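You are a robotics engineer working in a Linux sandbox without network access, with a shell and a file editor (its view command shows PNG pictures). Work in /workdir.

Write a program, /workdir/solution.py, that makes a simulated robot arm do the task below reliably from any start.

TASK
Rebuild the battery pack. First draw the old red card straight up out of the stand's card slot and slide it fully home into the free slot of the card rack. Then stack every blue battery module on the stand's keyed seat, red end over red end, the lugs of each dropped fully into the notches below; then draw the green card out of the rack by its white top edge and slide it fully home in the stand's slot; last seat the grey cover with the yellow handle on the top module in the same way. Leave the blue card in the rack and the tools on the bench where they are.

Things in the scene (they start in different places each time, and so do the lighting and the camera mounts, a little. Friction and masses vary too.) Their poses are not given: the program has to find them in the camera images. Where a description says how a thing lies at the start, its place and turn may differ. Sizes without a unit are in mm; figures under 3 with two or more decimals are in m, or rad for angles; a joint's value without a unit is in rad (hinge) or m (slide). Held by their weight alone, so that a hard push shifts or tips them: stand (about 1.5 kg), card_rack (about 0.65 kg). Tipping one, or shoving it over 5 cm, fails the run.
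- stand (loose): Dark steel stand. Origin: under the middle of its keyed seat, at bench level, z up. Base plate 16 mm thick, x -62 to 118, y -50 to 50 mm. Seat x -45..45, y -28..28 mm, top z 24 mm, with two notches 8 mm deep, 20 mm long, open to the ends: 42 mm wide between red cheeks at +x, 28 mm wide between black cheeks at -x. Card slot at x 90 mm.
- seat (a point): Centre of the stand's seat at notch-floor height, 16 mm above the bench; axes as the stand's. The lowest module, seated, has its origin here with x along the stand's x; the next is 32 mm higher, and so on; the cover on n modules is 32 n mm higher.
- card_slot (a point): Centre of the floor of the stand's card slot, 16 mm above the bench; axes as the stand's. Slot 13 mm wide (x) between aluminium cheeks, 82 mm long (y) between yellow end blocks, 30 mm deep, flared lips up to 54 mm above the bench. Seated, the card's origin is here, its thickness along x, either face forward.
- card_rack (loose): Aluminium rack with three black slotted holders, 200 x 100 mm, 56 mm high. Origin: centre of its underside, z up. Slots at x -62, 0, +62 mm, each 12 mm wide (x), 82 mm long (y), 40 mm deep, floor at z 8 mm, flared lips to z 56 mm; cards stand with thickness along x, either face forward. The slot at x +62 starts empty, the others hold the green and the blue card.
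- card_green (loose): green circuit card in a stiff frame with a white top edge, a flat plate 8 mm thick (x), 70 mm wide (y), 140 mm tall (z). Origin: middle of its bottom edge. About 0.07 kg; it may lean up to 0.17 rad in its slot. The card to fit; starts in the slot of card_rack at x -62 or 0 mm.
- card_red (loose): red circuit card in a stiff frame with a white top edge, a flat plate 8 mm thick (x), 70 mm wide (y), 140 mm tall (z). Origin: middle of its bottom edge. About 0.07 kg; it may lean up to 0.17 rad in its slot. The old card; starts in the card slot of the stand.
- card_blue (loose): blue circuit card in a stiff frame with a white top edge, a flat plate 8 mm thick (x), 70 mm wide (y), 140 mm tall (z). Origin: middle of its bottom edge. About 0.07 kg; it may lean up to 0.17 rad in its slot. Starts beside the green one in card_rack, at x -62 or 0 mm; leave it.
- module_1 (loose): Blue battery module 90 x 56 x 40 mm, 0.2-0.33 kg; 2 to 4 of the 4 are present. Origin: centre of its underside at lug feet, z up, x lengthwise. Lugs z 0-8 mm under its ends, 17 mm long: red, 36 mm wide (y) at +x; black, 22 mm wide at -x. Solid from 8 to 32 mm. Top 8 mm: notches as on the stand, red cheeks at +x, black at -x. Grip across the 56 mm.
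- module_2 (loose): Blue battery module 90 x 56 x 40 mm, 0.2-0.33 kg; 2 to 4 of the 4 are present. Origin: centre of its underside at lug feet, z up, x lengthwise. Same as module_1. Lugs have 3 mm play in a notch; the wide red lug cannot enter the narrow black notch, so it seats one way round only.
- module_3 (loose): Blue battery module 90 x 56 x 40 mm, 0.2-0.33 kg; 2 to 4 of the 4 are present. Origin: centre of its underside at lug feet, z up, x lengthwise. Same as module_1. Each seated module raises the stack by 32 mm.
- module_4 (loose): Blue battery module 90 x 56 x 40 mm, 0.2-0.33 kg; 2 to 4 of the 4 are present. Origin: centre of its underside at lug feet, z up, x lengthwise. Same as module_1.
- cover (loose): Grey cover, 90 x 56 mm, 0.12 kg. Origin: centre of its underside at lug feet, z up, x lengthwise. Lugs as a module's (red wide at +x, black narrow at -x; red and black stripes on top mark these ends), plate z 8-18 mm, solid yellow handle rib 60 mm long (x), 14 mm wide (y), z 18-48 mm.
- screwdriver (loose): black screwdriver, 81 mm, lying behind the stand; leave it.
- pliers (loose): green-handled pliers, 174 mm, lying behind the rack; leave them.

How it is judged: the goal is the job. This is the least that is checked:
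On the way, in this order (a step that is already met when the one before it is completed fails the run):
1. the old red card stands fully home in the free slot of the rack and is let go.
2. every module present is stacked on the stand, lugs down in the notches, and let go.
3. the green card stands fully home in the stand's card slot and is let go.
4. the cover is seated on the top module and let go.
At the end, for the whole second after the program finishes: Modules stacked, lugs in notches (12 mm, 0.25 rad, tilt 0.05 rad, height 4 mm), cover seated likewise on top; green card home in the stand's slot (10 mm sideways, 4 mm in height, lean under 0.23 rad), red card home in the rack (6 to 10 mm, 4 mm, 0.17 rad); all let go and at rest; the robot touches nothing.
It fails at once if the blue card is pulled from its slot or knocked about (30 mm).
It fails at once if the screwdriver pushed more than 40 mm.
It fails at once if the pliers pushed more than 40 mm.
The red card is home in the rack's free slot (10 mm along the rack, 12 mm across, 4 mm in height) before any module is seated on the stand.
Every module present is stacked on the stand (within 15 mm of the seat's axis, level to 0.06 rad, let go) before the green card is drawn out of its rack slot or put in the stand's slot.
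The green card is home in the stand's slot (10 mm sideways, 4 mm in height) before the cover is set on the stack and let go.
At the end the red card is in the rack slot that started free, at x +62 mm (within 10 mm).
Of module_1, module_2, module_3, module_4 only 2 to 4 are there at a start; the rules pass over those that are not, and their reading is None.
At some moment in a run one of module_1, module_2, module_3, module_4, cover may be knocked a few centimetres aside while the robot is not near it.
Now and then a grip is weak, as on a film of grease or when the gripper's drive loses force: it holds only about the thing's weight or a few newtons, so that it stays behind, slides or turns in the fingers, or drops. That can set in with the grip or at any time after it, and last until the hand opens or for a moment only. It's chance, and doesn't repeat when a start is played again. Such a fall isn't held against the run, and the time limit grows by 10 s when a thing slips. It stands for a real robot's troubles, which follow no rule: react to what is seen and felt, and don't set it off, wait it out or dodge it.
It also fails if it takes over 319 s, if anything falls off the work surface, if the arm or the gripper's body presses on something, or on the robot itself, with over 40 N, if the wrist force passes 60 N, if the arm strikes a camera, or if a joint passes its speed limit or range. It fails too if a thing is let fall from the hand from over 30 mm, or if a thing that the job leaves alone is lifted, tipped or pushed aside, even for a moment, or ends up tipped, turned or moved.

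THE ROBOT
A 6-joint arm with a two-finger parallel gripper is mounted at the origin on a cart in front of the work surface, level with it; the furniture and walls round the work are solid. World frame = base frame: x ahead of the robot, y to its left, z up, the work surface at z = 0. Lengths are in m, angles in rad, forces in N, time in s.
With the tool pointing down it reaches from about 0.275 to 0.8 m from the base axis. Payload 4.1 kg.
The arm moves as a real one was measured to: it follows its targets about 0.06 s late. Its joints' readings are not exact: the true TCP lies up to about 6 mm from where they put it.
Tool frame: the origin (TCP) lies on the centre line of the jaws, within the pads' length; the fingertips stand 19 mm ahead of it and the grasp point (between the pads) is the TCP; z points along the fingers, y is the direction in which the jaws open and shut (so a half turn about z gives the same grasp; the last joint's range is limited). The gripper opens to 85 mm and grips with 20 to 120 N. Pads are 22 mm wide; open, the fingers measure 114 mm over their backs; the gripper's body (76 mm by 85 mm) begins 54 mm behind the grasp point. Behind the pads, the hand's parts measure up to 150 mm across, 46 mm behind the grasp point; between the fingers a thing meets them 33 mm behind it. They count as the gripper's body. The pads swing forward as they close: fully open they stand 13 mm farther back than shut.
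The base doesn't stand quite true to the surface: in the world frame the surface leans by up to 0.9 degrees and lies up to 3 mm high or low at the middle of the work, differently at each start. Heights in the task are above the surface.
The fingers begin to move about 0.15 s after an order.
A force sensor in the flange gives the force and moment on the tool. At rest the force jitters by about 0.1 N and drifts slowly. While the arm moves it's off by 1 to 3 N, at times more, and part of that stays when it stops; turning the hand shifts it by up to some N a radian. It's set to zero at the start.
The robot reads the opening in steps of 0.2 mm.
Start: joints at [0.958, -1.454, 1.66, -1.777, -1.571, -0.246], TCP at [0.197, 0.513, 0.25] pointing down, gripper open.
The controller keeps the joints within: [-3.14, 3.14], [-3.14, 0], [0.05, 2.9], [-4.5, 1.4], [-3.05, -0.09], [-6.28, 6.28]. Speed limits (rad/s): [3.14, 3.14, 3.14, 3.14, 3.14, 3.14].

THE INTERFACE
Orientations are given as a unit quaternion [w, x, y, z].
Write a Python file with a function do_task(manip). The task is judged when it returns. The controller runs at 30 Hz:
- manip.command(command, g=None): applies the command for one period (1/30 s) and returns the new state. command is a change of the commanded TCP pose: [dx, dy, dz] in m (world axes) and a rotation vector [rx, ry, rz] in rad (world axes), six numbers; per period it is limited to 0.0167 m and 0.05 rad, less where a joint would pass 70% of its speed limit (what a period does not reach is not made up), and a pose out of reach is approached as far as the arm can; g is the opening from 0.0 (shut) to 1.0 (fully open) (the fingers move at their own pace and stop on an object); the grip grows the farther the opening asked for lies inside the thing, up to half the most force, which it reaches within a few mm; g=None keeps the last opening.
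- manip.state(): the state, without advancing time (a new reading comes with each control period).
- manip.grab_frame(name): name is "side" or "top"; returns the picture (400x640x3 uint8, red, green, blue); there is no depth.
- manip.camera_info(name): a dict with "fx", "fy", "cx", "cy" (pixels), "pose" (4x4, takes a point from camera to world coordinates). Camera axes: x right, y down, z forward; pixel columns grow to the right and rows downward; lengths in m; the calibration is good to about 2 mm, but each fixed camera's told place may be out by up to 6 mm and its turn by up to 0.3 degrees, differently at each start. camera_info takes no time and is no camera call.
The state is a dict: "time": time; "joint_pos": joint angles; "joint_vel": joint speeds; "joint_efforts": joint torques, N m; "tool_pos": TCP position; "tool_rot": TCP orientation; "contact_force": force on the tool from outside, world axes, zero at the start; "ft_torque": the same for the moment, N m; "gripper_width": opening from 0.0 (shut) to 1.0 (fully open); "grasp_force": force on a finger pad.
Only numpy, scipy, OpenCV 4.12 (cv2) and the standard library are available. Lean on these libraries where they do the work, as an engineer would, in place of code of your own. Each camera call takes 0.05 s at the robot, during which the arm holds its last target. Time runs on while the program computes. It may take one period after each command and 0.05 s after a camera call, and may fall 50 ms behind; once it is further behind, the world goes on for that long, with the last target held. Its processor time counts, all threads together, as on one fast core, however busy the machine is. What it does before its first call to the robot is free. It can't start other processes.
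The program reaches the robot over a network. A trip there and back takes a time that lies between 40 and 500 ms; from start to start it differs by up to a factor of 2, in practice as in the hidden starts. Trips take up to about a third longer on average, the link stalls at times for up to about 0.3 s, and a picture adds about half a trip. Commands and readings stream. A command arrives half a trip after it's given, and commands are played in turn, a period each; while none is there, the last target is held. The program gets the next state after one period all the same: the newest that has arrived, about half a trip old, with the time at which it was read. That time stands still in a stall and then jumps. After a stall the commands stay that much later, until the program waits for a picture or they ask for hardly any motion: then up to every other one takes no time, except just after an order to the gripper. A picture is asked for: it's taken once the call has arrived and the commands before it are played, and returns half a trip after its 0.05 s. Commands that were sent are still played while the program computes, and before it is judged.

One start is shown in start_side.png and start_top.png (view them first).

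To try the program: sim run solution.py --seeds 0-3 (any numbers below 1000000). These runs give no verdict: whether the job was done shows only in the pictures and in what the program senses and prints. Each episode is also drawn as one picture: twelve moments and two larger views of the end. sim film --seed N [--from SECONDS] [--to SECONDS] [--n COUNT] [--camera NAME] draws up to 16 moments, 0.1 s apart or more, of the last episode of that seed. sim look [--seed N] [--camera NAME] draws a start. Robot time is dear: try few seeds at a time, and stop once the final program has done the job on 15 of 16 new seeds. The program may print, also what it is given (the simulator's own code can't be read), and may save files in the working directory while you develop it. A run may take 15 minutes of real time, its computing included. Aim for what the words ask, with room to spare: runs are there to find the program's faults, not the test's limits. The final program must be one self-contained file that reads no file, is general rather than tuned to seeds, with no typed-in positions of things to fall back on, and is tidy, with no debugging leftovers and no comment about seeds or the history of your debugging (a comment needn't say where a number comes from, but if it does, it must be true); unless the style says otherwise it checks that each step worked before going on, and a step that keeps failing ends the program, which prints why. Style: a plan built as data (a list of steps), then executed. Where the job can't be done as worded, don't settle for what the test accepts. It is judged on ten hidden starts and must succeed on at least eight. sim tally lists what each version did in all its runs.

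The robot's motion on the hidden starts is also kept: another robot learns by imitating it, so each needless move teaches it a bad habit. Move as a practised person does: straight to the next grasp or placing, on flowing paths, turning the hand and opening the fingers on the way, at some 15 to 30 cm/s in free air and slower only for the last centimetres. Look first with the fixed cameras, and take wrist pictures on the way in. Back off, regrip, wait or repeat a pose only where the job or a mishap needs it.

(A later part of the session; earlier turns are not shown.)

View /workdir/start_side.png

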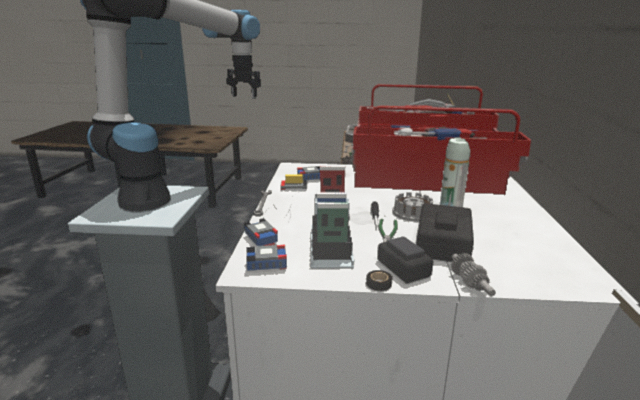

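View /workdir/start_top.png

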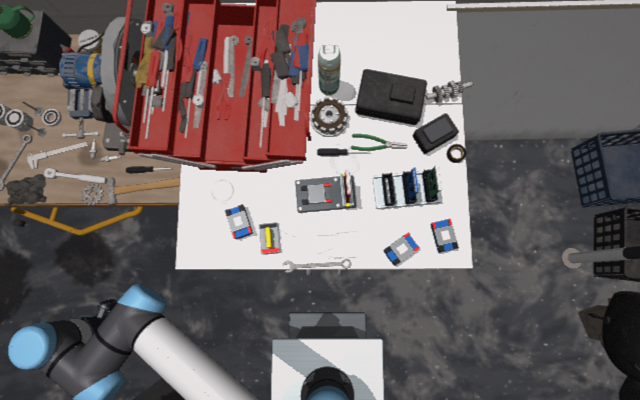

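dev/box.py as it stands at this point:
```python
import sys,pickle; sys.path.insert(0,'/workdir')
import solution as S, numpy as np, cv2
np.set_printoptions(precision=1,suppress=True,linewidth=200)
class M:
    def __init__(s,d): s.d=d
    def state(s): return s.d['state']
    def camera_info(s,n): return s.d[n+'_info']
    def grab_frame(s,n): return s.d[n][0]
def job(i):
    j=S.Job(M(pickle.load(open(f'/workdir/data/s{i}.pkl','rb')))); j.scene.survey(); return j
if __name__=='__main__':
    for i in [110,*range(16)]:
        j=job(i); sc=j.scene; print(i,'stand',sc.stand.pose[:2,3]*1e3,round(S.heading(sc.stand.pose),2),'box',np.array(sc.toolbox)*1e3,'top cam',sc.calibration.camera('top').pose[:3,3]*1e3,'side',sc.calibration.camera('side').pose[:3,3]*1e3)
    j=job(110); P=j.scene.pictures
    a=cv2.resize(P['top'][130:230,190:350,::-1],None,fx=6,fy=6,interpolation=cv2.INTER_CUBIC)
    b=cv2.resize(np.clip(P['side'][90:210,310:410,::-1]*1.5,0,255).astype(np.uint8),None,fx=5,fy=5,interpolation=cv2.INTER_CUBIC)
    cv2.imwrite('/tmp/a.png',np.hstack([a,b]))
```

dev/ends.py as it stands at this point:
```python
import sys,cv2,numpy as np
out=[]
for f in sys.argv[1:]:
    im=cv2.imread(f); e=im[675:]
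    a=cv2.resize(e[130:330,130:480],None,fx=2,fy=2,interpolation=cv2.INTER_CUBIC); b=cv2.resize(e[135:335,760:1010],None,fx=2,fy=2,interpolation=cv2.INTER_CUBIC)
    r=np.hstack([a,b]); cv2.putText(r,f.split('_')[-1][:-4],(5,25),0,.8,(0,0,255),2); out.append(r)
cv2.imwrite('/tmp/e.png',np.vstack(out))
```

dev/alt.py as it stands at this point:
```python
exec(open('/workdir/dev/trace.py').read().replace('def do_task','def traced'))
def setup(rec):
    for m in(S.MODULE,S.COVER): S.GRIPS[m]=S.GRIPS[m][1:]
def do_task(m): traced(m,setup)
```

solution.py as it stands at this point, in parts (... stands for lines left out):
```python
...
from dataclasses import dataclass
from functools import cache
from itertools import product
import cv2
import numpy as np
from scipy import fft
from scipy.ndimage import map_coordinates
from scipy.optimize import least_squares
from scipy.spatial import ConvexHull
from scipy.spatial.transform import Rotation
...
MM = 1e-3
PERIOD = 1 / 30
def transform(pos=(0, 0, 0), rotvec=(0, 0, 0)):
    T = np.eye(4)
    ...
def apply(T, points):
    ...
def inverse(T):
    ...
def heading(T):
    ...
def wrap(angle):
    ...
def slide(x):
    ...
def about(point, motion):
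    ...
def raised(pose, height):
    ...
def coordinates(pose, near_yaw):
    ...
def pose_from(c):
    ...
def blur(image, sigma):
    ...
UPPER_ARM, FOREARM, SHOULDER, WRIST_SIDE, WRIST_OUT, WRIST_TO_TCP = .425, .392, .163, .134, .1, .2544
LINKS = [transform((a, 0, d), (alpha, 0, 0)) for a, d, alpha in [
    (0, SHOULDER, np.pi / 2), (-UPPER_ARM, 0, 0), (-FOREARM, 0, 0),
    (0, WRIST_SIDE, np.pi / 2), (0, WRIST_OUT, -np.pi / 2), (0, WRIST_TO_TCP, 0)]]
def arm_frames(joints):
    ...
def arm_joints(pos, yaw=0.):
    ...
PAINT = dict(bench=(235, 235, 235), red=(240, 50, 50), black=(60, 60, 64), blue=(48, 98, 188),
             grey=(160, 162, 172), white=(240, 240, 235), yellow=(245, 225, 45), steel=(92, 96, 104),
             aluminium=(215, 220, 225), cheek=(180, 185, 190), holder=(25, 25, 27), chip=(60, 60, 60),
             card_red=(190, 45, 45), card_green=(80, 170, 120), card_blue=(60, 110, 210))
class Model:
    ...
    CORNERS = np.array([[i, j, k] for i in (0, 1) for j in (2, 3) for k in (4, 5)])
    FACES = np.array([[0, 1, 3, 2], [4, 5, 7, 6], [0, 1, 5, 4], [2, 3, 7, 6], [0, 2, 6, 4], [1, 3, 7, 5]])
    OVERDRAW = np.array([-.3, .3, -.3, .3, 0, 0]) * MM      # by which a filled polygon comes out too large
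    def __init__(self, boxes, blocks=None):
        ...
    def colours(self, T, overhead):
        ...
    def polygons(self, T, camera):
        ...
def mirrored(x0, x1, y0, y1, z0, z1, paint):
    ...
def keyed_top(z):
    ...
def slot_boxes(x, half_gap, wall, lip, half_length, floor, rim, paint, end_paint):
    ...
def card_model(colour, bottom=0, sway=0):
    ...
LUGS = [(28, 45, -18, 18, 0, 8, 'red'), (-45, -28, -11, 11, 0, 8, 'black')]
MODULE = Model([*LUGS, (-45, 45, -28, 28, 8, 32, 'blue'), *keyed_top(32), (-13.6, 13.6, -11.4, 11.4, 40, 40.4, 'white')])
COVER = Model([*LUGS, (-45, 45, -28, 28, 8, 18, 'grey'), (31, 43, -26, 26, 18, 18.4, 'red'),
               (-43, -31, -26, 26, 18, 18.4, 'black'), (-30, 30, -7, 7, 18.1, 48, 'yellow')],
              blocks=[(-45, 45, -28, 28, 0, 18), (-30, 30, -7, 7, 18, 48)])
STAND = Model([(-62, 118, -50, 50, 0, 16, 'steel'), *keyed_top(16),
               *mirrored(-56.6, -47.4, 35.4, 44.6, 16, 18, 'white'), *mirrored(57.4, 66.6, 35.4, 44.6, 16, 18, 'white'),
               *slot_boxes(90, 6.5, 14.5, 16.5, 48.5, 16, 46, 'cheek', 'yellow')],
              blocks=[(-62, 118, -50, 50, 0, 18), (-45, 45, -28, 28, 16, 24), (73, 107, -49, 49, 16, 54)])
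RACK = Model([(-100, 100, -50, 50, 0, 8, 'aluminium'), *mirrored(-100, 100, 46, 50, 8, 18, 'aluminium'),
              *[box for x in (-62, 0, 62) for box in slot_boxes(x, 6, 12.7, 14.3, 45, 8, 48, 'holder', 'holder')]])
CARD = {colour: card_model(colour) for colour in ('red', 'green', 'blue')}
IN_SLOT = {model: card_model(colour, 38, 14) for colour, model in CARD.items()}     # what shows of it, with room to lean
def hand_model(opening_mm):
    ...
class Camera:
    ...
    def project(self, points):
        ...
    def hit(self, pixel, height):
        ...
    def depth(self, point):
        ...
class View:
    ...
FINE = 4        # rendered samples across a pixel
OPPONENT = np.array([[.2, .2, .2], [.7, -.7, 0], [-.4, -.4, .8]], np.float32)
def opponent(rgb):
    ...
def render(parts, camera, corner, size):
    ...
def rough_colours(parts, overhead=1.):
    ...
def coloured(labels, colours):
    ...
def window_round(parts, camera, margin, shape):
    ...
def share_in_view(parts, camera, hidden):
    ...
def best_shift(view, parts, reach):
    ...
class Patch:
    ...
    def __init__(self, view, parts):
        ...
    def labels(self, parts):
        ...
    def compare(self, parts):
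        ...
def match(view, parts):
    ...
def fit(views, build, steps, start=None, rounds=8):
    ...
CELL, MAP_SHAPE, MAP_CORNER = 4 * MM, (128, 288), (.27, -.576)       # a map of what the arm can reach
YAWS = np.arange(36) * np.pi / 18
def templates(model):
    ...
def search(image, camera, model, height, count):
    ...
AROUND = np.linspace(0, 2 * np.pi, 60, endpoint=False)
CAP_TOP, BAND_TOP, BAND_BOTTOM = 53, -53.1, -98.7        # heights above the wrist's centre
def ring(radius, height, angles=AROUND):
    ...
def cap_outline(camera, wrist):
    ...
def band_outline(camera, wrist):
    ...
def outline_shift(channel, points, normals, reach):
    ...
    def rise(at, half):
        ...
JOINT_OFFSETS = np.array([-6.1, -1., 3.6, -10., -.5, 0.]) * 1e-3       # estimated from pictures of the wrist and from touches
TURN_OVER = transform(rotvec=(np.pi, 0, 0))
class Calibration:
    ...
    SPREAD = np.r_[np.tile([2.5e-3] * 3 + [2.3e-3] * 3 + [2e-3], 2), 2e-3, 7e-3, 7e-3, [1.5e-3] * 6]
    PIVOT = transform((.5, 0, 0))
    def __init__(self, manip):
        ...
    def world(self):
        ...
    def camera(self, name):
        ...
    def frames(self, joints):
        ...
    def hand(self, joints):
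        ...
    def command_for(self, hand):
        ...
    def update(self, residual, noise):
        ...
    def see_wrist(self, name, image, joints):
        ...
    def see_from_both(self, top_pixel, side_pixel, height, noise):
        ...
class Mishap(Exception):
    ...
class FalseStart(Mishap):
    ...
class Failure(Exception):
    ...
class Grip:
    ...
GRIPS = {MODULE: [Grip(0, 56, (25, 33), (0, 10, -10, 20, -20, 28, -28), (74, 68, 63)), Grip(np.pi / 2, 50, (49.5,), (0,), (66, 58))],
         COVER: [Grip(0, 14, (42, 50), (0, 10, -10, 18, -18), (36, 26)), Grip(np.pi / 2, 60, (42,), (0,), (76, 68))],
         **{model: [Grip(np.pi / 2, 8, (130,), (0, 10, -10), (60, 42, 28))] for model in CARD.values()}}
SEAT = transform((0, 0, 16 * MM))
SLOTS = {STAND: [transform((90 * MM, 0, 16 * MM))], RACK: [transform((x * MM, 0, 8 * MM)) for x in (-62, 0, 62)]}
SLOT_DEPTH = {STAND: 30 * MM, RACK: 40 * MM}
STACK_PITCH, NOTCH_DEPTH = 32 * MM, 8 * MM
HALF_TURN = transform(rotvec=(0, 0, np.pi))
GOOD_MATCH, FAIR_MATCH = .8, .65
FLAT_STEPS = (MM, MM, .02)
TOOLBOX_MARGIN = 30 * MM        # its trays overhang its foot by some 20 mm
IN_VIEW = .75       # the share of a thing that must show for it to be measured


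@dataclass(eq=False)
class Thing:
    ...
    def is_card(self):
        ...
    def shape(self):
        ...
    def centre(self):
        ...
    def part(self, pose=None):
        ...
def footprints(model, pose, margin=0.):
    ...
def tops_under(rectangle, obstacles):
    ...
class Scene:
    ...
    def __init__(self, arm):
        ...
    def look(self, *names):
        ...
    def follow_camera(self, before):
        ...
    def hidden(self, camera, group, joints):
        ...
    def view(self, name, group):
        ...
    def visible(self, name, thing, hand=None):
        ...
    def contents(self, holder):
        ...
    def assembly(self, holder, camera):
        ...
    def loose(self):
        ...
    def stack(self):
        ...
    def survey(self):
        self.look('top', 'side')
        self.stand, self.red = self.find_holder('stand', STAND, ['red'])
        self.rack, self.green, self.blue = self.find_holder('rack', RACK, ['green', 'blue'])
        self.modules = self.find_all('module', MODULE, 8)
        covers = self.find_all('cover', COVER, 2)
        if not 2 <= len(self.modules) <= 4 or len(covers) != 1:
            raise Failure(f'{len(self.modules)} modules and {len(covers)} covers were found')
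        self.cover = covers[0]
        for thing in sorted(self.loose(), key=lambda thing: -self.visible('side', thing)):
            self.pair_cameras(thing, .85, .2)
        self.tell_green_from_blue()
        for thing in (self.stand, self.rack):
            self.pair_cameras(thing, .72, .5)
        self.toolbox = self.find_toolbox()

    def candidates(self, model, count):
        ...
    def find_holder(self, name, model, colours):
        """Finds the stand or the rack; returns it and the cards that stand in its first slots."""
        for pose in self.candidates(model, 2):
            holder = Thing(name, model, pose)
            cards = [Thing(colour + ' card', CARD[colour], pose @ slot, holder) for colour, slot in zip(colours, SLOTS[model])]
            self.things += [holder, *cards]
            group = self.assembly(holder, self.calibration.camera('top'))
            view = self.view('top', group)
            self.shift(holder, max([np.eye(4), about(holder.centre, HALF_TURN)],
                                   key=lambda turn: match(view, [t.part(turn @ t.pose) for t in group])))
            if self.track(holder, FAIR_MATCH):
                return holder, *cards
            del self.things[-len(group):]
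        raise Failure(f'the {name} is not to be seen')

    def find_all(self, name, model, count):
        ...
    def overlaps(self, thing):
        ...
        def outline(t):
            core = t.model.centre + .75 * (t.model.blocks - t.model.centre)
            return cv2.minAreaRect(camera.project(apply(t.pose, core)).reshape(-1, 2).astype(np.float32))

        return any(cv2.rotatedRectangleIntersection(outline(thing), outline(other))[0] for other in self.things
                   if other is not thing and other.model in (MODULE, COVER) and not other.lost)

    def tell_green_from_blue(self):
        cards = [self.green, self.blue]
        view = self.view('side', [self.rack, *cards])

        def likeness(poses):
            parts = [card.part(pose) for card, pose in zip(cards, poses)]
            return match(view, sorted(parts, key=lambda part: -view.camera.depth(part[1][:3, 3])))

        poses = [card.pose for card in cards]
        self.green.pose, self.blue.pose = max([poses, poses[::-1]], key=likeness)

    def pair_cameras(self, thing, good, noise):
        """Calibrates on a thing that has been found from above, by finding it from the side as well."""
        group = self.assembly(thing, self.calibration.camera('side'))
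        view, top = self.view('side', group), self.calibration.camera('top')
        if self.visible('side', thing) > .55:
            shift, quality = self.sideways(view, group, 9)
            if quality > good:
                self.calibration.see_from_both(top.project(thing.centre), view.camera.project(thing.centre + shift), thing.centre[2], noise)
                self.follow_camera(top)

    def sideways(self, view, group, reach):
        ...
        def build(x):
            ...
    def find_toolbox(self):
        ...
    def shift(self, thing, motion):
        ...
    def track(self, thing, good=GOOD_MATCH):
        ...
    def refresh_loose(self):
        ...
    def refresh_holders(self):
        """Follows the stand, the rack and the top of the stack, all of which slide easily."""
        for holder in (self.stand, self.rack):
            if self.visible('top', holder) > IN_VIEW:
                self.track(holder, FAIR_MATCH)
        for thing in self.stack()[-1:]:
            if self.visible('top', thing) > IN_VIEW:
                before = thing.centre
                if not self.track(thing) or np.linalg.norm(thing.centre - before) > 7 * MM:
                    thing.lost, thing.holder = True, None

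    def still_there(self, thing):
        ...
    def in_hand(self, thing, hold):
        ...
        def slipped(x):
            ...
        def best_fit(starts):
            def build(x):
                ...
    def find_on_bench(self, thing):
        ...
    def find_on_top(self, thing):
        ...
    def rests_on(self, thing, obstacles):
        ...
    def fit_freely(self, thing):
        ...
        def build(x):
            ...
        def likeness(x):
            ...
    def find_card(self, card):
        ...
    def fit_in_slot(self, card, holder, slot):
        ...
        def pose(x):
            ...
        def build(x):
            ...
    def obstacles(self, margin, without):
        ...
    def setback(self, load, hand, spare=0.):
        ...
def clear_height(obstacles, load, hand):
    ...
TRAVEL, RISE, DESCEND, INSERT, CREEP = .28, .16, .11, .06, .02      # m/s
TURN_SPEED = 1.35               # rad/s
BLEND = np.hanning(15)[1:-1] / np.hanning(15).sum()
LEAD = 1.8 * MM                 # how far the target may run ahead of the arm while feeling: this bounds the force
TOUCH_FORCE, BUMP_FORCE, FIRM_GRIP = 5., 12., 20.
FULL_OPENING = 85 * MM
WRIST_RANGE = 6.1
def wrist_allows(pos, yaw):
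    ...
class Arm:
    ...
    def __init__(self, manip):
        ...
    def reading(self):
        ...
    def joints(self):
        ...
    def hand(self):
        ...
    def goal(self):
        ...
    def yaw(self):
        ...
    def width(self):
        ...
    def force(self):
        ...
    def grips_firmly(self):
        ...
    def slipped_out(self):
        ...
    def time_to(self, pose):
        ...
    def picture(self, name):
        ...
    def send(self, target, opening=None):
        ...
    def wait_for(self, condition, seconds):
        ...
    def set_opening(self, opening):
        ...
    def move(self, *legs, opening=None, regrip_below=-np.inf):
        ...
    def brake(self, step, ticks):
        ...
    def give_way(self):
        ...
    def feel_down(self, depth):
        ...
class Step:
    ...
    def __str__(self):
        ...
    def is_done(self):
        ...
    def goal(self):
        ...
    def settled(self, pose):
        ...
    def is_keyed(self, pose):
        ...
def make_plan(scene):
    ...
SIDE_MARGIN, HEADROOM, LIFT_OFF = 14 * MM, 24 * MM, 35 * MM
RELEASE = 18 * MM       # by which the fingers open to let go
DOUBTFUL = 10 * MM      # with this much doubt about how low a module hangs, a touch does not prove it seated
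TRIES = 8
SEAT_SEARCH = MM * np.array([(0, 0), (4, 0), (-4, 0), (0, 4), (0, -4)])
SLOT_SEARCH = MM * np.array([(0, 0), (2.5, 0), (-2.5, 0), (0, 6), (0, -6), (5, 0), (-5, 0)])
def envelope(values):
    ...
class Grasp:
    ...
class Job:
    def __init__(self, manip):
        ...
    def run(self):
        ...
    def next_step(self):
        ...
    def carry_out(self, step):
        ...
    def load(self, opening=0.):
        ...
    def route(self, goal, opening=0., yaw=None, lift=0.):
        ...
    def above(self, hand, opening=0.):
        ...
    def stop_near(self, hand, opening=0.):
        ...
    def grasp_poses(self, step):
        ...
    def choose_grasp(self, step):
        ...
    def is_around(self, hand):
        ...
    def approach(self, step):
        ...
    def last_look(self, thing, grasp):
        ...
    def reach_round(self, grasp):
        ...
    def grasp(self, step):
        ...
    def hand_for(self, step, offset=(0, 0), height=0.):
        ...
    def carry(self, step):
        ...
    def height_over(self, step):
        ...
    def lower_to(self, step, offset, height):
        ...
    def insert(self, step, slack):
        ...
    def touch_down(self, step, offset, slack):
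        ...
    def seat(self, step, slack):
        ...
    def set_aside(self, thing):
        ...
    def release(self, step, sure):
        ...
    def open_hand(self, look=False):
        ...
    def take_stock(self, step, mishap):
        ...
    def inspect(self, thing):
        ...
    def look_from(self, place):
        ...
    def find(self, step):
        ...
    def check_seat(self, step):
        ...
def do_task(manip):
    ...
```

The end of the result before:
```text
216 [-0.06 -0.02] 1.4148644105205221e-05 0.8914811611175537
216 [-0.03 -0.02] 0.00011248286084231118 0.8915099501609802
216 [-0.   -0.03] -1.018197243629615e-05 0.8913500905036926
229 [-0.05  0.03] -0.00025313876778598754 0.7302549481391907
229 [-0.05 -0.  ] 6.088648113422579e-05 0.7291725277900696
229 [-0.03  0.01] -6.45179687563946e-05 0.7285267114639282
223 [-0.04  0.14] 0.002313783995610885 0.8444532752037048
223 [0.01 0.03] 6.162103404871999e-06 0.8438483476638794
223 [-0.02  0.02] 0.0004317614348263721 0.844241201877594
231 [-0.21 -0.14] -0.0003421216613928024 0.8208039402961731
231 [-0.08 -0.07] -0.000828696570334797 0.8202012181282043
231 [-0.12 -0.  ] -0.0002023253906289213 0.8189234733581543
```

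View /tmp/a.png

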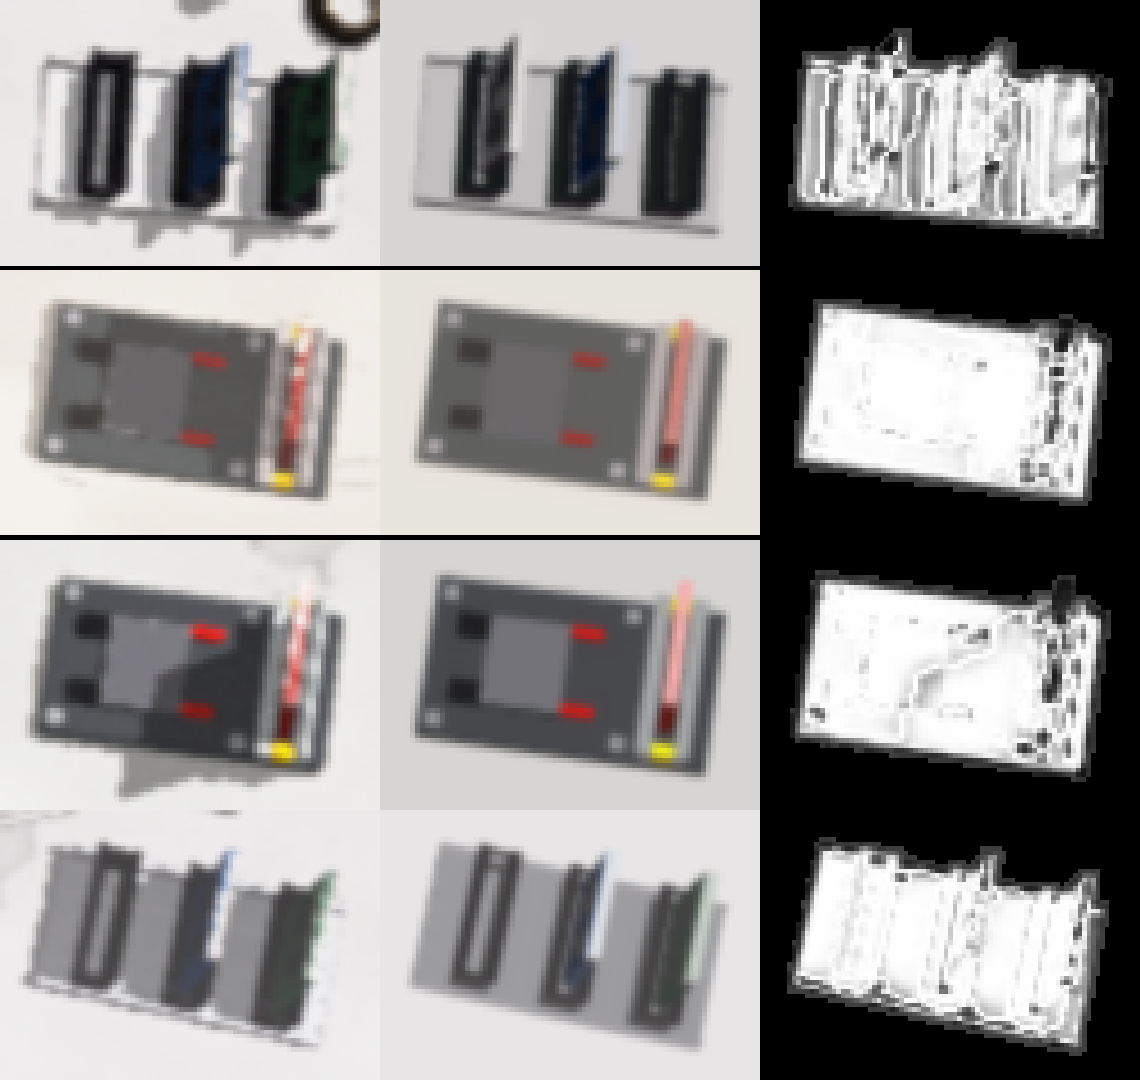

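```bash
cd /workdir && python - <<'EOF'
s=open('solution.py').read()
def rep(a,b):
    global s
    assert s.count(a)==1,a
    s=s.replace(a,b)
i,j=s.index("    def tell_green_from_blue(self):"),s.index("    def pair_cameras(")
s=s[:i]+'''    def read_rack(self):
        """Decides from both pictures which way round the rack stands, and which of its cards is the green one."""
        rack, cards = self.rack, [self.green, self.blue]
        views = [self.view(name, [rack, *cards]) for name in ('top', 'side')]

        def likeness(layout):
            parts = [card.part(pose) for card, pose in zip(cards, layout[1:])]
            return sum(match(view, sorted(parts, key=lambda part: -view.camera.depth(part[1][:3, 3]))) for view in views)

        layouts = [(pose, pose @ SLOTS[RACK][i], pose @ SLOTS[RACK][1 - i]) for pose in (rack.pose, rack.pose @ HALF_TURN) for i in (0, 1)]
        rack.pose, self.green.pose, self.blue.pose = max(layouts, key=likeness)
        self.track(rack, HOLDER_MATCH)

'''+s[j:]
rep("self.tell_green_from_blue()","self.read_rack()")
rep("GOOD_MATCH, FAIR_MATCH = .8, .65\n","GOOD_MATCH, FAIR_MATCH, HOLDER_MATCH = .8, .65, .6\n")
rep("            if self.track(holder, FAIR_MATCH):\n                return holder","            if self.track(holder, HOLDER_MATCH):\n                return holder")
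rep("self.track(holder, FAIR_MATCH)","self.track(holder, HOLDER_MATCH)")
open('solution.py','w').write(s)
EOF
export OMP_NUM_THREADS=1; cat > /tmp/sv3.py <<'EOF'
import sys,time; sys.path.insert(0,'/workdir/dev')
from box import *
for i in [110,*range(16),*range(216,240)]:
    j=job(i); sc=j.scene; rack=sc.rack; cards=[sc.green,sc.blue]
    views=[sc.view(n,[rack,*cards]) for n in('top','side')]
    L=[(p@S.SLOTS[S.RACK][k],p@S.SLOTS[S.RACK][1-k]) for p in(rack.pose,rack.pose@S.HALF_TURN) for k in(0,1)]
    q=np.array([[S.match(v,sorted([c.part(p) for c,p in zip(cards,l)],key=lambda p:-v.camera.depth(p[1][:3,3]))) for l in L] for v in views])*100
    t=np.sort(q.sum(0)); cam=sc.calibration.camera('top')
    cs=[[round(f[0],2) for f in S.search(sc.pictures['top'],cam,m,.6*m.high[2],2)] for m in(S.STAND,S.RACK)]
    ms=[round(f[0],2) for f in S.search(sc.pictures['top'],cam,S.MODULE,.024,6)]; cv=[round(f[0],2) for f in S.search(sc.pictures['top'],cam,S.COVER,.029,2)]
    n=len(sc.modules)
    print(i,round(S.heading(rack.pose),2),q.round().astype(int).tolist(),'margin',round(t[-1]-t[-2]),cs,ms[n-1:n+1],cv)
EOF
python /tmp/sv3.py
```

```text
110 1.61 [[71, 88, 49, 52], [68, 91, 40, 28]] margin 40 [[0.71, 0.44], [0.7, 0.45]] [0.84, 0.65] [0.86, 0.53]
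0 1.62 [[77, 93, 82, 85], [66, 91, 59, 55]] margin 40 [[0.84, 0.48], [0.74, 0.53]] [0.83, 0.65] [0.88, 0.54]
1 1.47 [[97, 84, 89, 80], [89, 52, 36, 32]] margin 49 [[0.71, 0.44], [0.73, 0.51]] [0.85, 0.58] [0.92, 0.54]
2 1.3 [[84, 95, 62, 65], [50, 91, 44, 38]] margin 52 [[0.76, 0.49], [0.68, 0.41]] [0.79, 0.63] [0.89, 0.54]
3 1.35 [[89, 96, 42, 45], [60, 91, 52, 48]] margin 38 [[0.78, 0.49], [0.78, 0.56]] [0.84, 0.57] [0.9, 0.56]
4 1.35 [[97, 89, 49, 44], [90, 54, 48, 47]] margin 44 [[0.81, 0.52], [0.78, 0.56]] [0.89, 0.63] [0.88, 0.54]
5 1.29 [[87, 94, 56, 59], [56, 92, 43, 39]] margin 44 [[0.85, 0.46], [0.76, 0.49]] [0.88, 0.65] [0.95, 0.54]
6 1.43 [[85, 90, 39, 40], [66, 93, 50, 47]] margin 31 [[0.73, 0.46], [0.79, 0.52]] [0.85, 0.58] [0.92, 0.54]
7 1.67 [[90, 80, 67, 61], [87, 63, 51, 64]] margin 34 [[0.87, 0.46], [0.73, 0.53]] [0.84, 0.66] [0.91, 0.55]
8 1.45 [[88, 94, 48, 50], [61, 92, 43, 40]] margin 37 [[0.8, 0.48], [0.78, 0.55]] [0.82, 0.69] [0.94, 0.55]
9 1.71 [[86, 95, 85, 87], [66, 84, 52, 49]] margin 27 [[0.73, 0.47], [0.7, 0.5]] [0.83, 0.57] [0.91, 0.54]
10 1.67 [[95, 79, 91, 80], [83, 52, 37, 37]] margin 47 [[0.71, 0.45], [0.68, 0.53]] [0.87, 0.67] [0.97, 0.56]
11 1.34 [[91, 73, 70, 57], [91, 48, 49, 44]] margin 61 [[0.75, 0.46], [0.7, 0.44]] [0.83, 0.66] [0.83, 0.53]
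12 1.32 [[96, 90, 48, 45], [91, 53, 42, 43]] margin 44 [[0.73, 0.45], [0.74, 0.52]] [0.87, 0.58] [0.91, 0.54]
13 1.27 [[87, 78, 48, 44], [91, 53, 47, 43]] margin 47 [[0.81, 0.47], [0.78, 0.53]] [0.85, 0.56] [0.94, 0.56]
14 1.62 [[95, 82, 90, 82], [90, 60, 46, 48]] margin 42 [[0.72, 0.47], [0.72, 0.49]] [0.89, 0.58] [0.94, 0.56]
15 1.44 [[93, 88, 77, 75], [89, 53, 52, 51]] margin 41 [[0.77, 0.48], [0.77, 0.47]] [0.86, 0.61] [0.93, 0.55]
216 1.49 [[95, 86, 81, 76], [89, 60, 46, 51]] margin 38 [[0.73, 0.43], [0.73, 0.47]] [0.87, 0.55] [0.89, 0.54]
217 1.61 [[85, 88, 57, 59], [72, 93, 56, 54]] margin 25 [[0.82, 0.46], [0.81, 0.56]] [0.86, 0.58] [0.93, 0.55]
218 1.33 [[92, 75, 60, 49], [90, 47, 39, 29]] margin 60 [[0.78, 0.43], [0.71, 0.47]] [0.86, 0.57] [0.91, 0.54]
219 1.36 [[90, 84, 80, 77], [91, 55, 42, 34]] margin 42 [[0.77, 0.48], [0.75, 0.54]] [0.85, 0.66] [0.93, 0.55]
220 1.74 [[78, 84, 85, 87], [70, 90, 56, 51]] margin 27 [[0.77, 0.47], [0.72, 0.52]] [0.86, 0.55] [0.85, 0.53]
221 1.37 [[87, 79, 53, 48], [90, 46, 49, 44]] margin 53 [[0.86, 0.46], [0.8, 0.55]] [0.87, 0.56] [0.89, 0.55]
222 1.53 [[92, 85, 88, 84], [93, 66, 52, 58]] margin 34 [[0.81, 0.48], [0.73, 0.5]] [0.81, 0.58] [0.91, 0.53]
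223 1.58 [[76, 90, 81, 84], [59, 92, 41, 30]] margin 47 [[0.7, 0.44], [0.72, 0.56]] [0.85, 0.6] [0.91, 0.55]
224 1.72 [[82, 90, 79, 81], [65, 88, 52, 51]] margin 31 [[0.77, 0.47], [0.74, 0.48]] [0.86, 0.57] [0.91, 0.54]
225 1.62 [[88, 96, 81, 83], [68, 92, 57, 53]] margin 32 [[0.86, 0.46], [0.76, 0.57]] [0.86, 0.59] [0.93, 0.56]
226 1.29 [[85, 89, 52, 52], [53, 87, 50, 43]] margin 38 [[0.76, 0.43], [0.73, 0.42]] [0.87, 0.57] [0.93, 0.55]
227 1.74 [[96, 84, 89, 82], [92, 56, 54, 59]] margin 44 [[0.7, 0.44], [0.76, 0.51]] [0.81, 0.62] [0.89, 0.54]
228 1.73 [[88, 94, 78, 80], [63, 91, 43, 34]] margin 33 [[0.76, 0.46], [0.74, 0.48]] [0.85, 0.58] [0.87, 0.53]
229 1.44 [[96, 87, 59, 53], [89, 49, 52, 48]] margin 49 [[0.73, 0.44], [0.79, 0.54]] [0.82, 0.52] [0.91, 0.56]
230 1.7 [[94, 84, 83, 77], [89, 59, 21, 37]] margin 40 [[0.77, 0.45], [0.76, 0.49]] [0.86, 0.67] [0.91, 0.55]
231 1.33 [[91, 85, 56, 54], [93, 45, 51, 41]] margin 55 [[0.72, 0.45], [0.66, 0.38]] [0.84, 0.53] [0.9, 0.56]
232 1.44 [[86, 95, 77, 79], [55, 92, 39, 31]] margin 46 [[0.88, 0.5], [0.8, 0.58]] [0.85, 0.63] [0.93, 0.55]
233 1.45 [[87, 75, 43, 35], [90, 55, 45, 47]] margin 47 [[0.74, 0.45], [0.7, 0.43]] [0.82, 0.57] [0.94, 0.56]
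234 1.34 [[80, 93, 65, 69], [43, 91, 48, 37]] margin 61 [[0.78, 0.47], [0.73, 0.49]] [0.84, 0.59] [0.87, 0.56]
235 1.44 [[84, 95, 63, 66], [48, 90, 50, 40]] margin 53 [[0.79, 0.49], [0.78, 0.52]] [0.82, 0.72] [0.94, 0.56]
236 1.55 [[80, 88, 80, 82], [70, 87, 41, 32]] margin 25 [[0.7, 0.44], [0.76, 0.47]] [0.85, 0.61] [0.88, 0.54]
237 1.39 [[80, 89, 50, 53], [62, 90, 52, 47]] margin 37 [[0.65, 0.44], [0.78, 0.54]] [0.81, 0.55] [0.91, 0.54]
238 1.44 [[77, 87, 51, 54], [58, 93, 50, 44]] margin 46 [[0.74, 0.47], [0.76, 0.51]] [0.87, 0.56] [0.93, 0.56]
239 1.3 [[96, 89, 64, 60], [92, 54, 46, 43]] margin 45 [[0.69, 0.43], [0.76, 0.5]] [0.88, 0.68] [0.92, 0.54]
```

```bash
cd /workdir && cat > dev/final.sh <<'EOF'
#!/bin/bash
cd /workdir; md5sum solution.py | tee -a dev/final.log; sim run solution.py --seeds $1 > /tmp/f.log; cat /tmp/f.log >> dev/final.log
grep -v -e printed: -e drawn /tmp/f.log | sed 's/(forces smoothed.*limit)//'; python dev/ends.py $(grep drawn /tmp/f.log | awk '{print $NF}')
EOF
chmod +x dev/final.sh; dev/final.sh 200-203
```

View /tmp/e.png

```text
33ef1c51ffe206c1f4d90bfb2981c84c  solution.py
seed 200: ran (52.89 s, 0.44 s of it while the program computed)
  peaks : {'wrist_N': 18.84, 'joint_speed': 0.51}
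    The pack is rebuilt.
seed 201: ran (62.78 s, 0.78 s of it while the program computed)
  peaks : {'wrist_N': 25.06, 'joint_speed': 0.6}
    27.9 s, module 3 to the stand: the grip weakened
    The pack is rebuilt.
seed 202: ran (53.87 s, 0.74 s of it while the program computed)
  peaks : {'wrist_N': 23.57, 'joint_speed': 0.54}
    50.8 s, cover to the stand: it may not be home, and needs a look
    The pack is rebuilt.
seed 203: ran (49.92 s, 1.57 s of it while the program computed)
  peaks : {'wrist_N': 28.2, 'joint_speed': 0.46}
    Stopped: the cover is lost, or lies so that it cannot be picked up.
4 run
```

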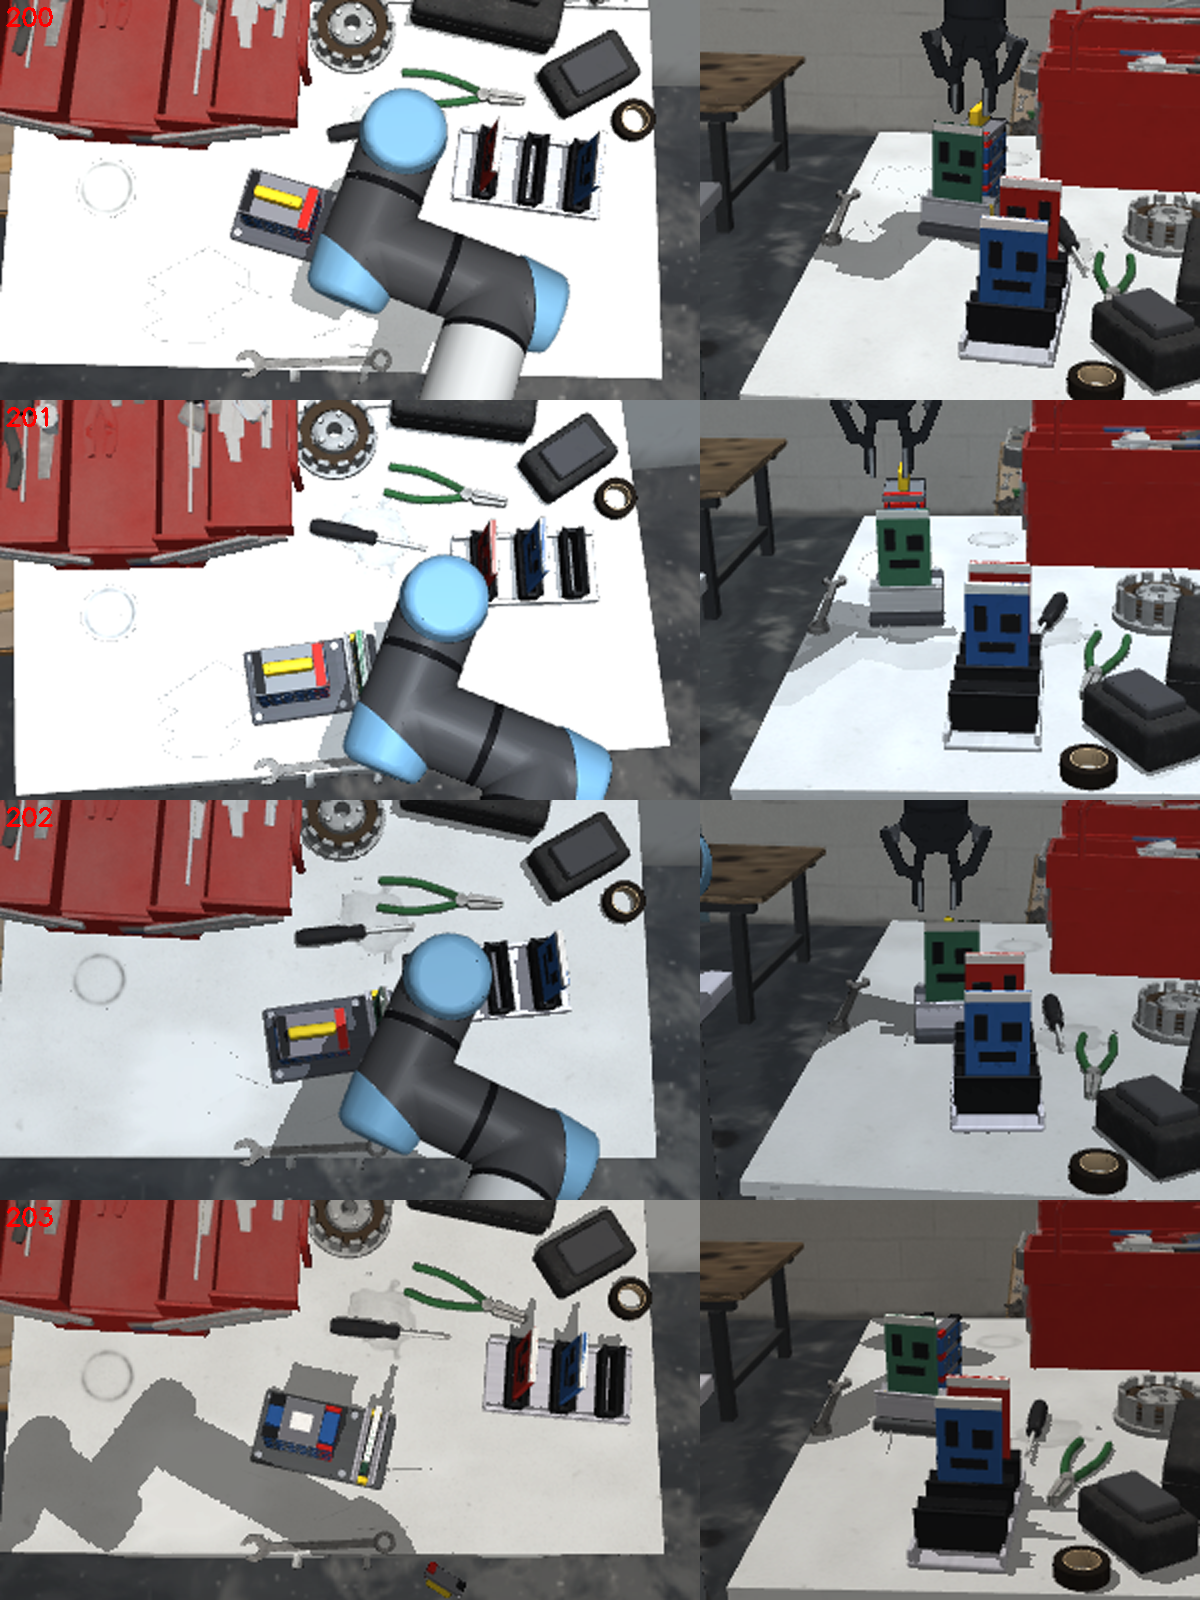

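View /workdir/pics/film_102_203.png

```bash
cd /workdir && grep drawn /tmp/f.log; sim tally | tail -1
```

```text
The path /workdir/pics/film_102_203.png does not exist. Please provide a valid path.
```

```text
seed 200 drawn, picture: /workdir/pics/film_94_200.png
seed 201 drawn, picture: /workdir/pics/film_94_201.png
seed 202 drawn, picture: /workdir/pics/film_94_202.png
seed 203 drawn, picture: /workdir/pics/film_94_203.png
version 13, solution.py as it stands: 4 runs, on seeds 200-203; peak wrist force 28 N, highest fall 678 mm, largest shift of a thing to be left alone 1 mm
```

View /workdir/pics/film_94_203.png

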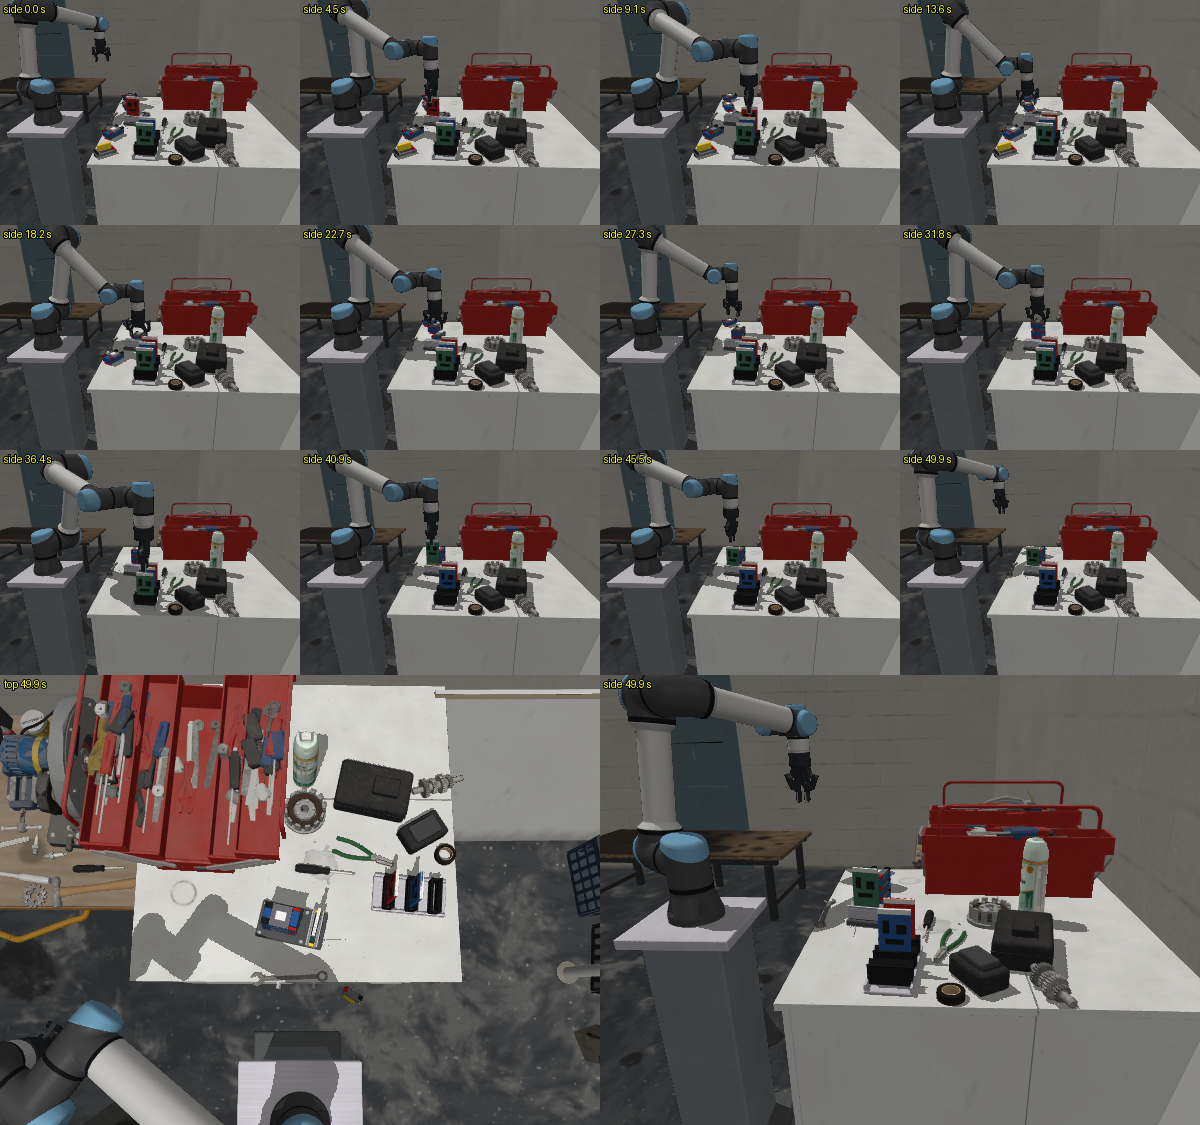

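```bash
cd /workdir && cp $(sim film --seed 203 --from 13.6 --to 18.2 --n 16 --camera side | awk '{print $2}') /tmp/a.png
```

View /tmp/a.png

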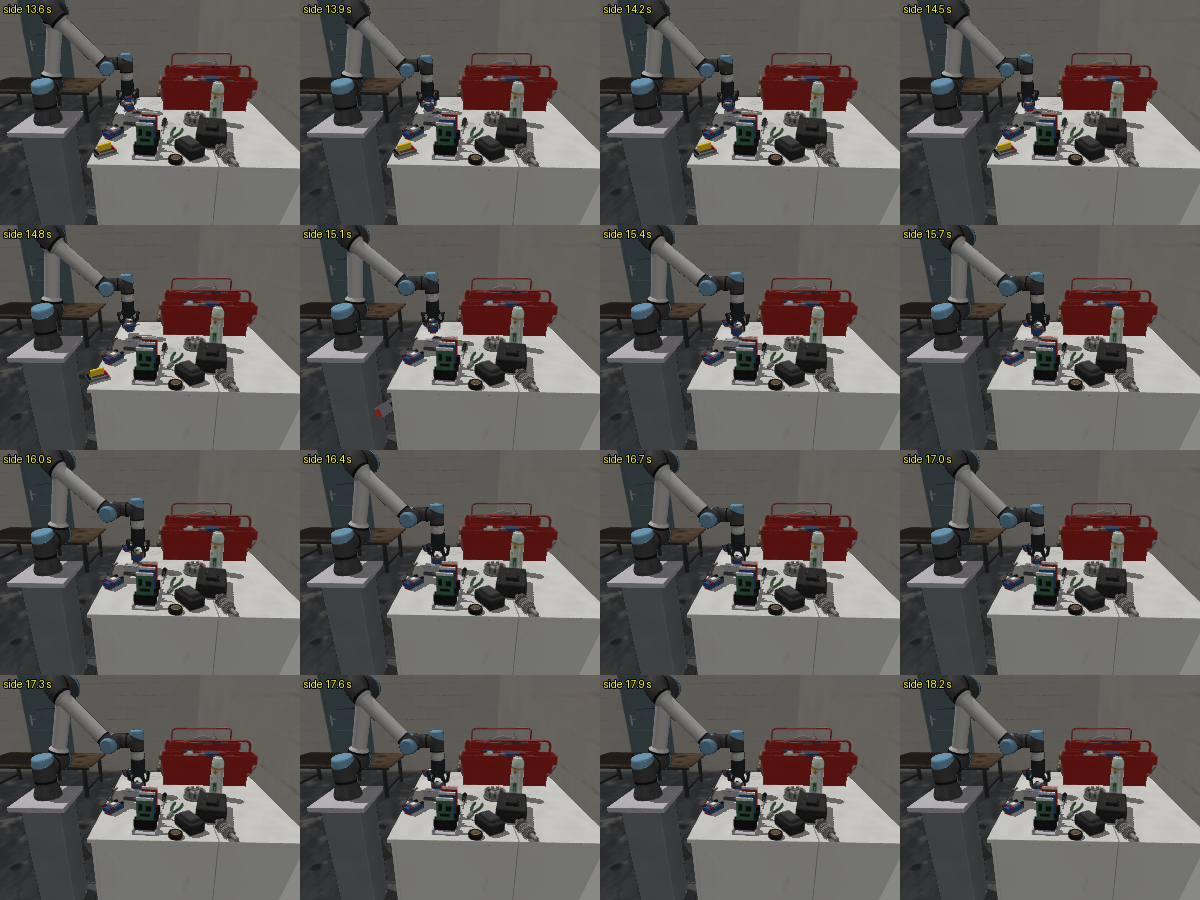

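```bash
cd /workdir && dev/final.sh 204-207
```

View /tmp/e.png

```text
33ef1c51ffe206c1f4d90bfb2981c84c  solution.py
seed 204: ran (62.12 s, 1.12 s of it while the program computed)
  peaks : {'wrist_N': 25.64, 'joint_speed': 0.54}
    5.4 s, red card to the rack: the grip weakened
    23.0 s, module 2 to the stand: it may not be home, and needs a look
    26.6 s, module 1 to the stand: it or its neighbour is not where it was
    The pack is rebuilt.
seed 205: ran (55.17 s, 0.79 s of it while the program computed)
  peaks : {'wrist_N': 23.22, 'joint_speed': 0.53}
    The pack is rebuilt.
seed 206: ran (59.32 s, 0.83 s of it while the program computed)
  peaks : {'wrist_N': 21.55, 'joint_speed': 0.46}
    The pack is rebuilt.
seed 207: ran (46.64 s, 0.46 s of it while the program computed)
  peaks : {'wrist_N': 24.76, 'joint_speed': 0.47}
    The pack is rebuilt.
4 run
```

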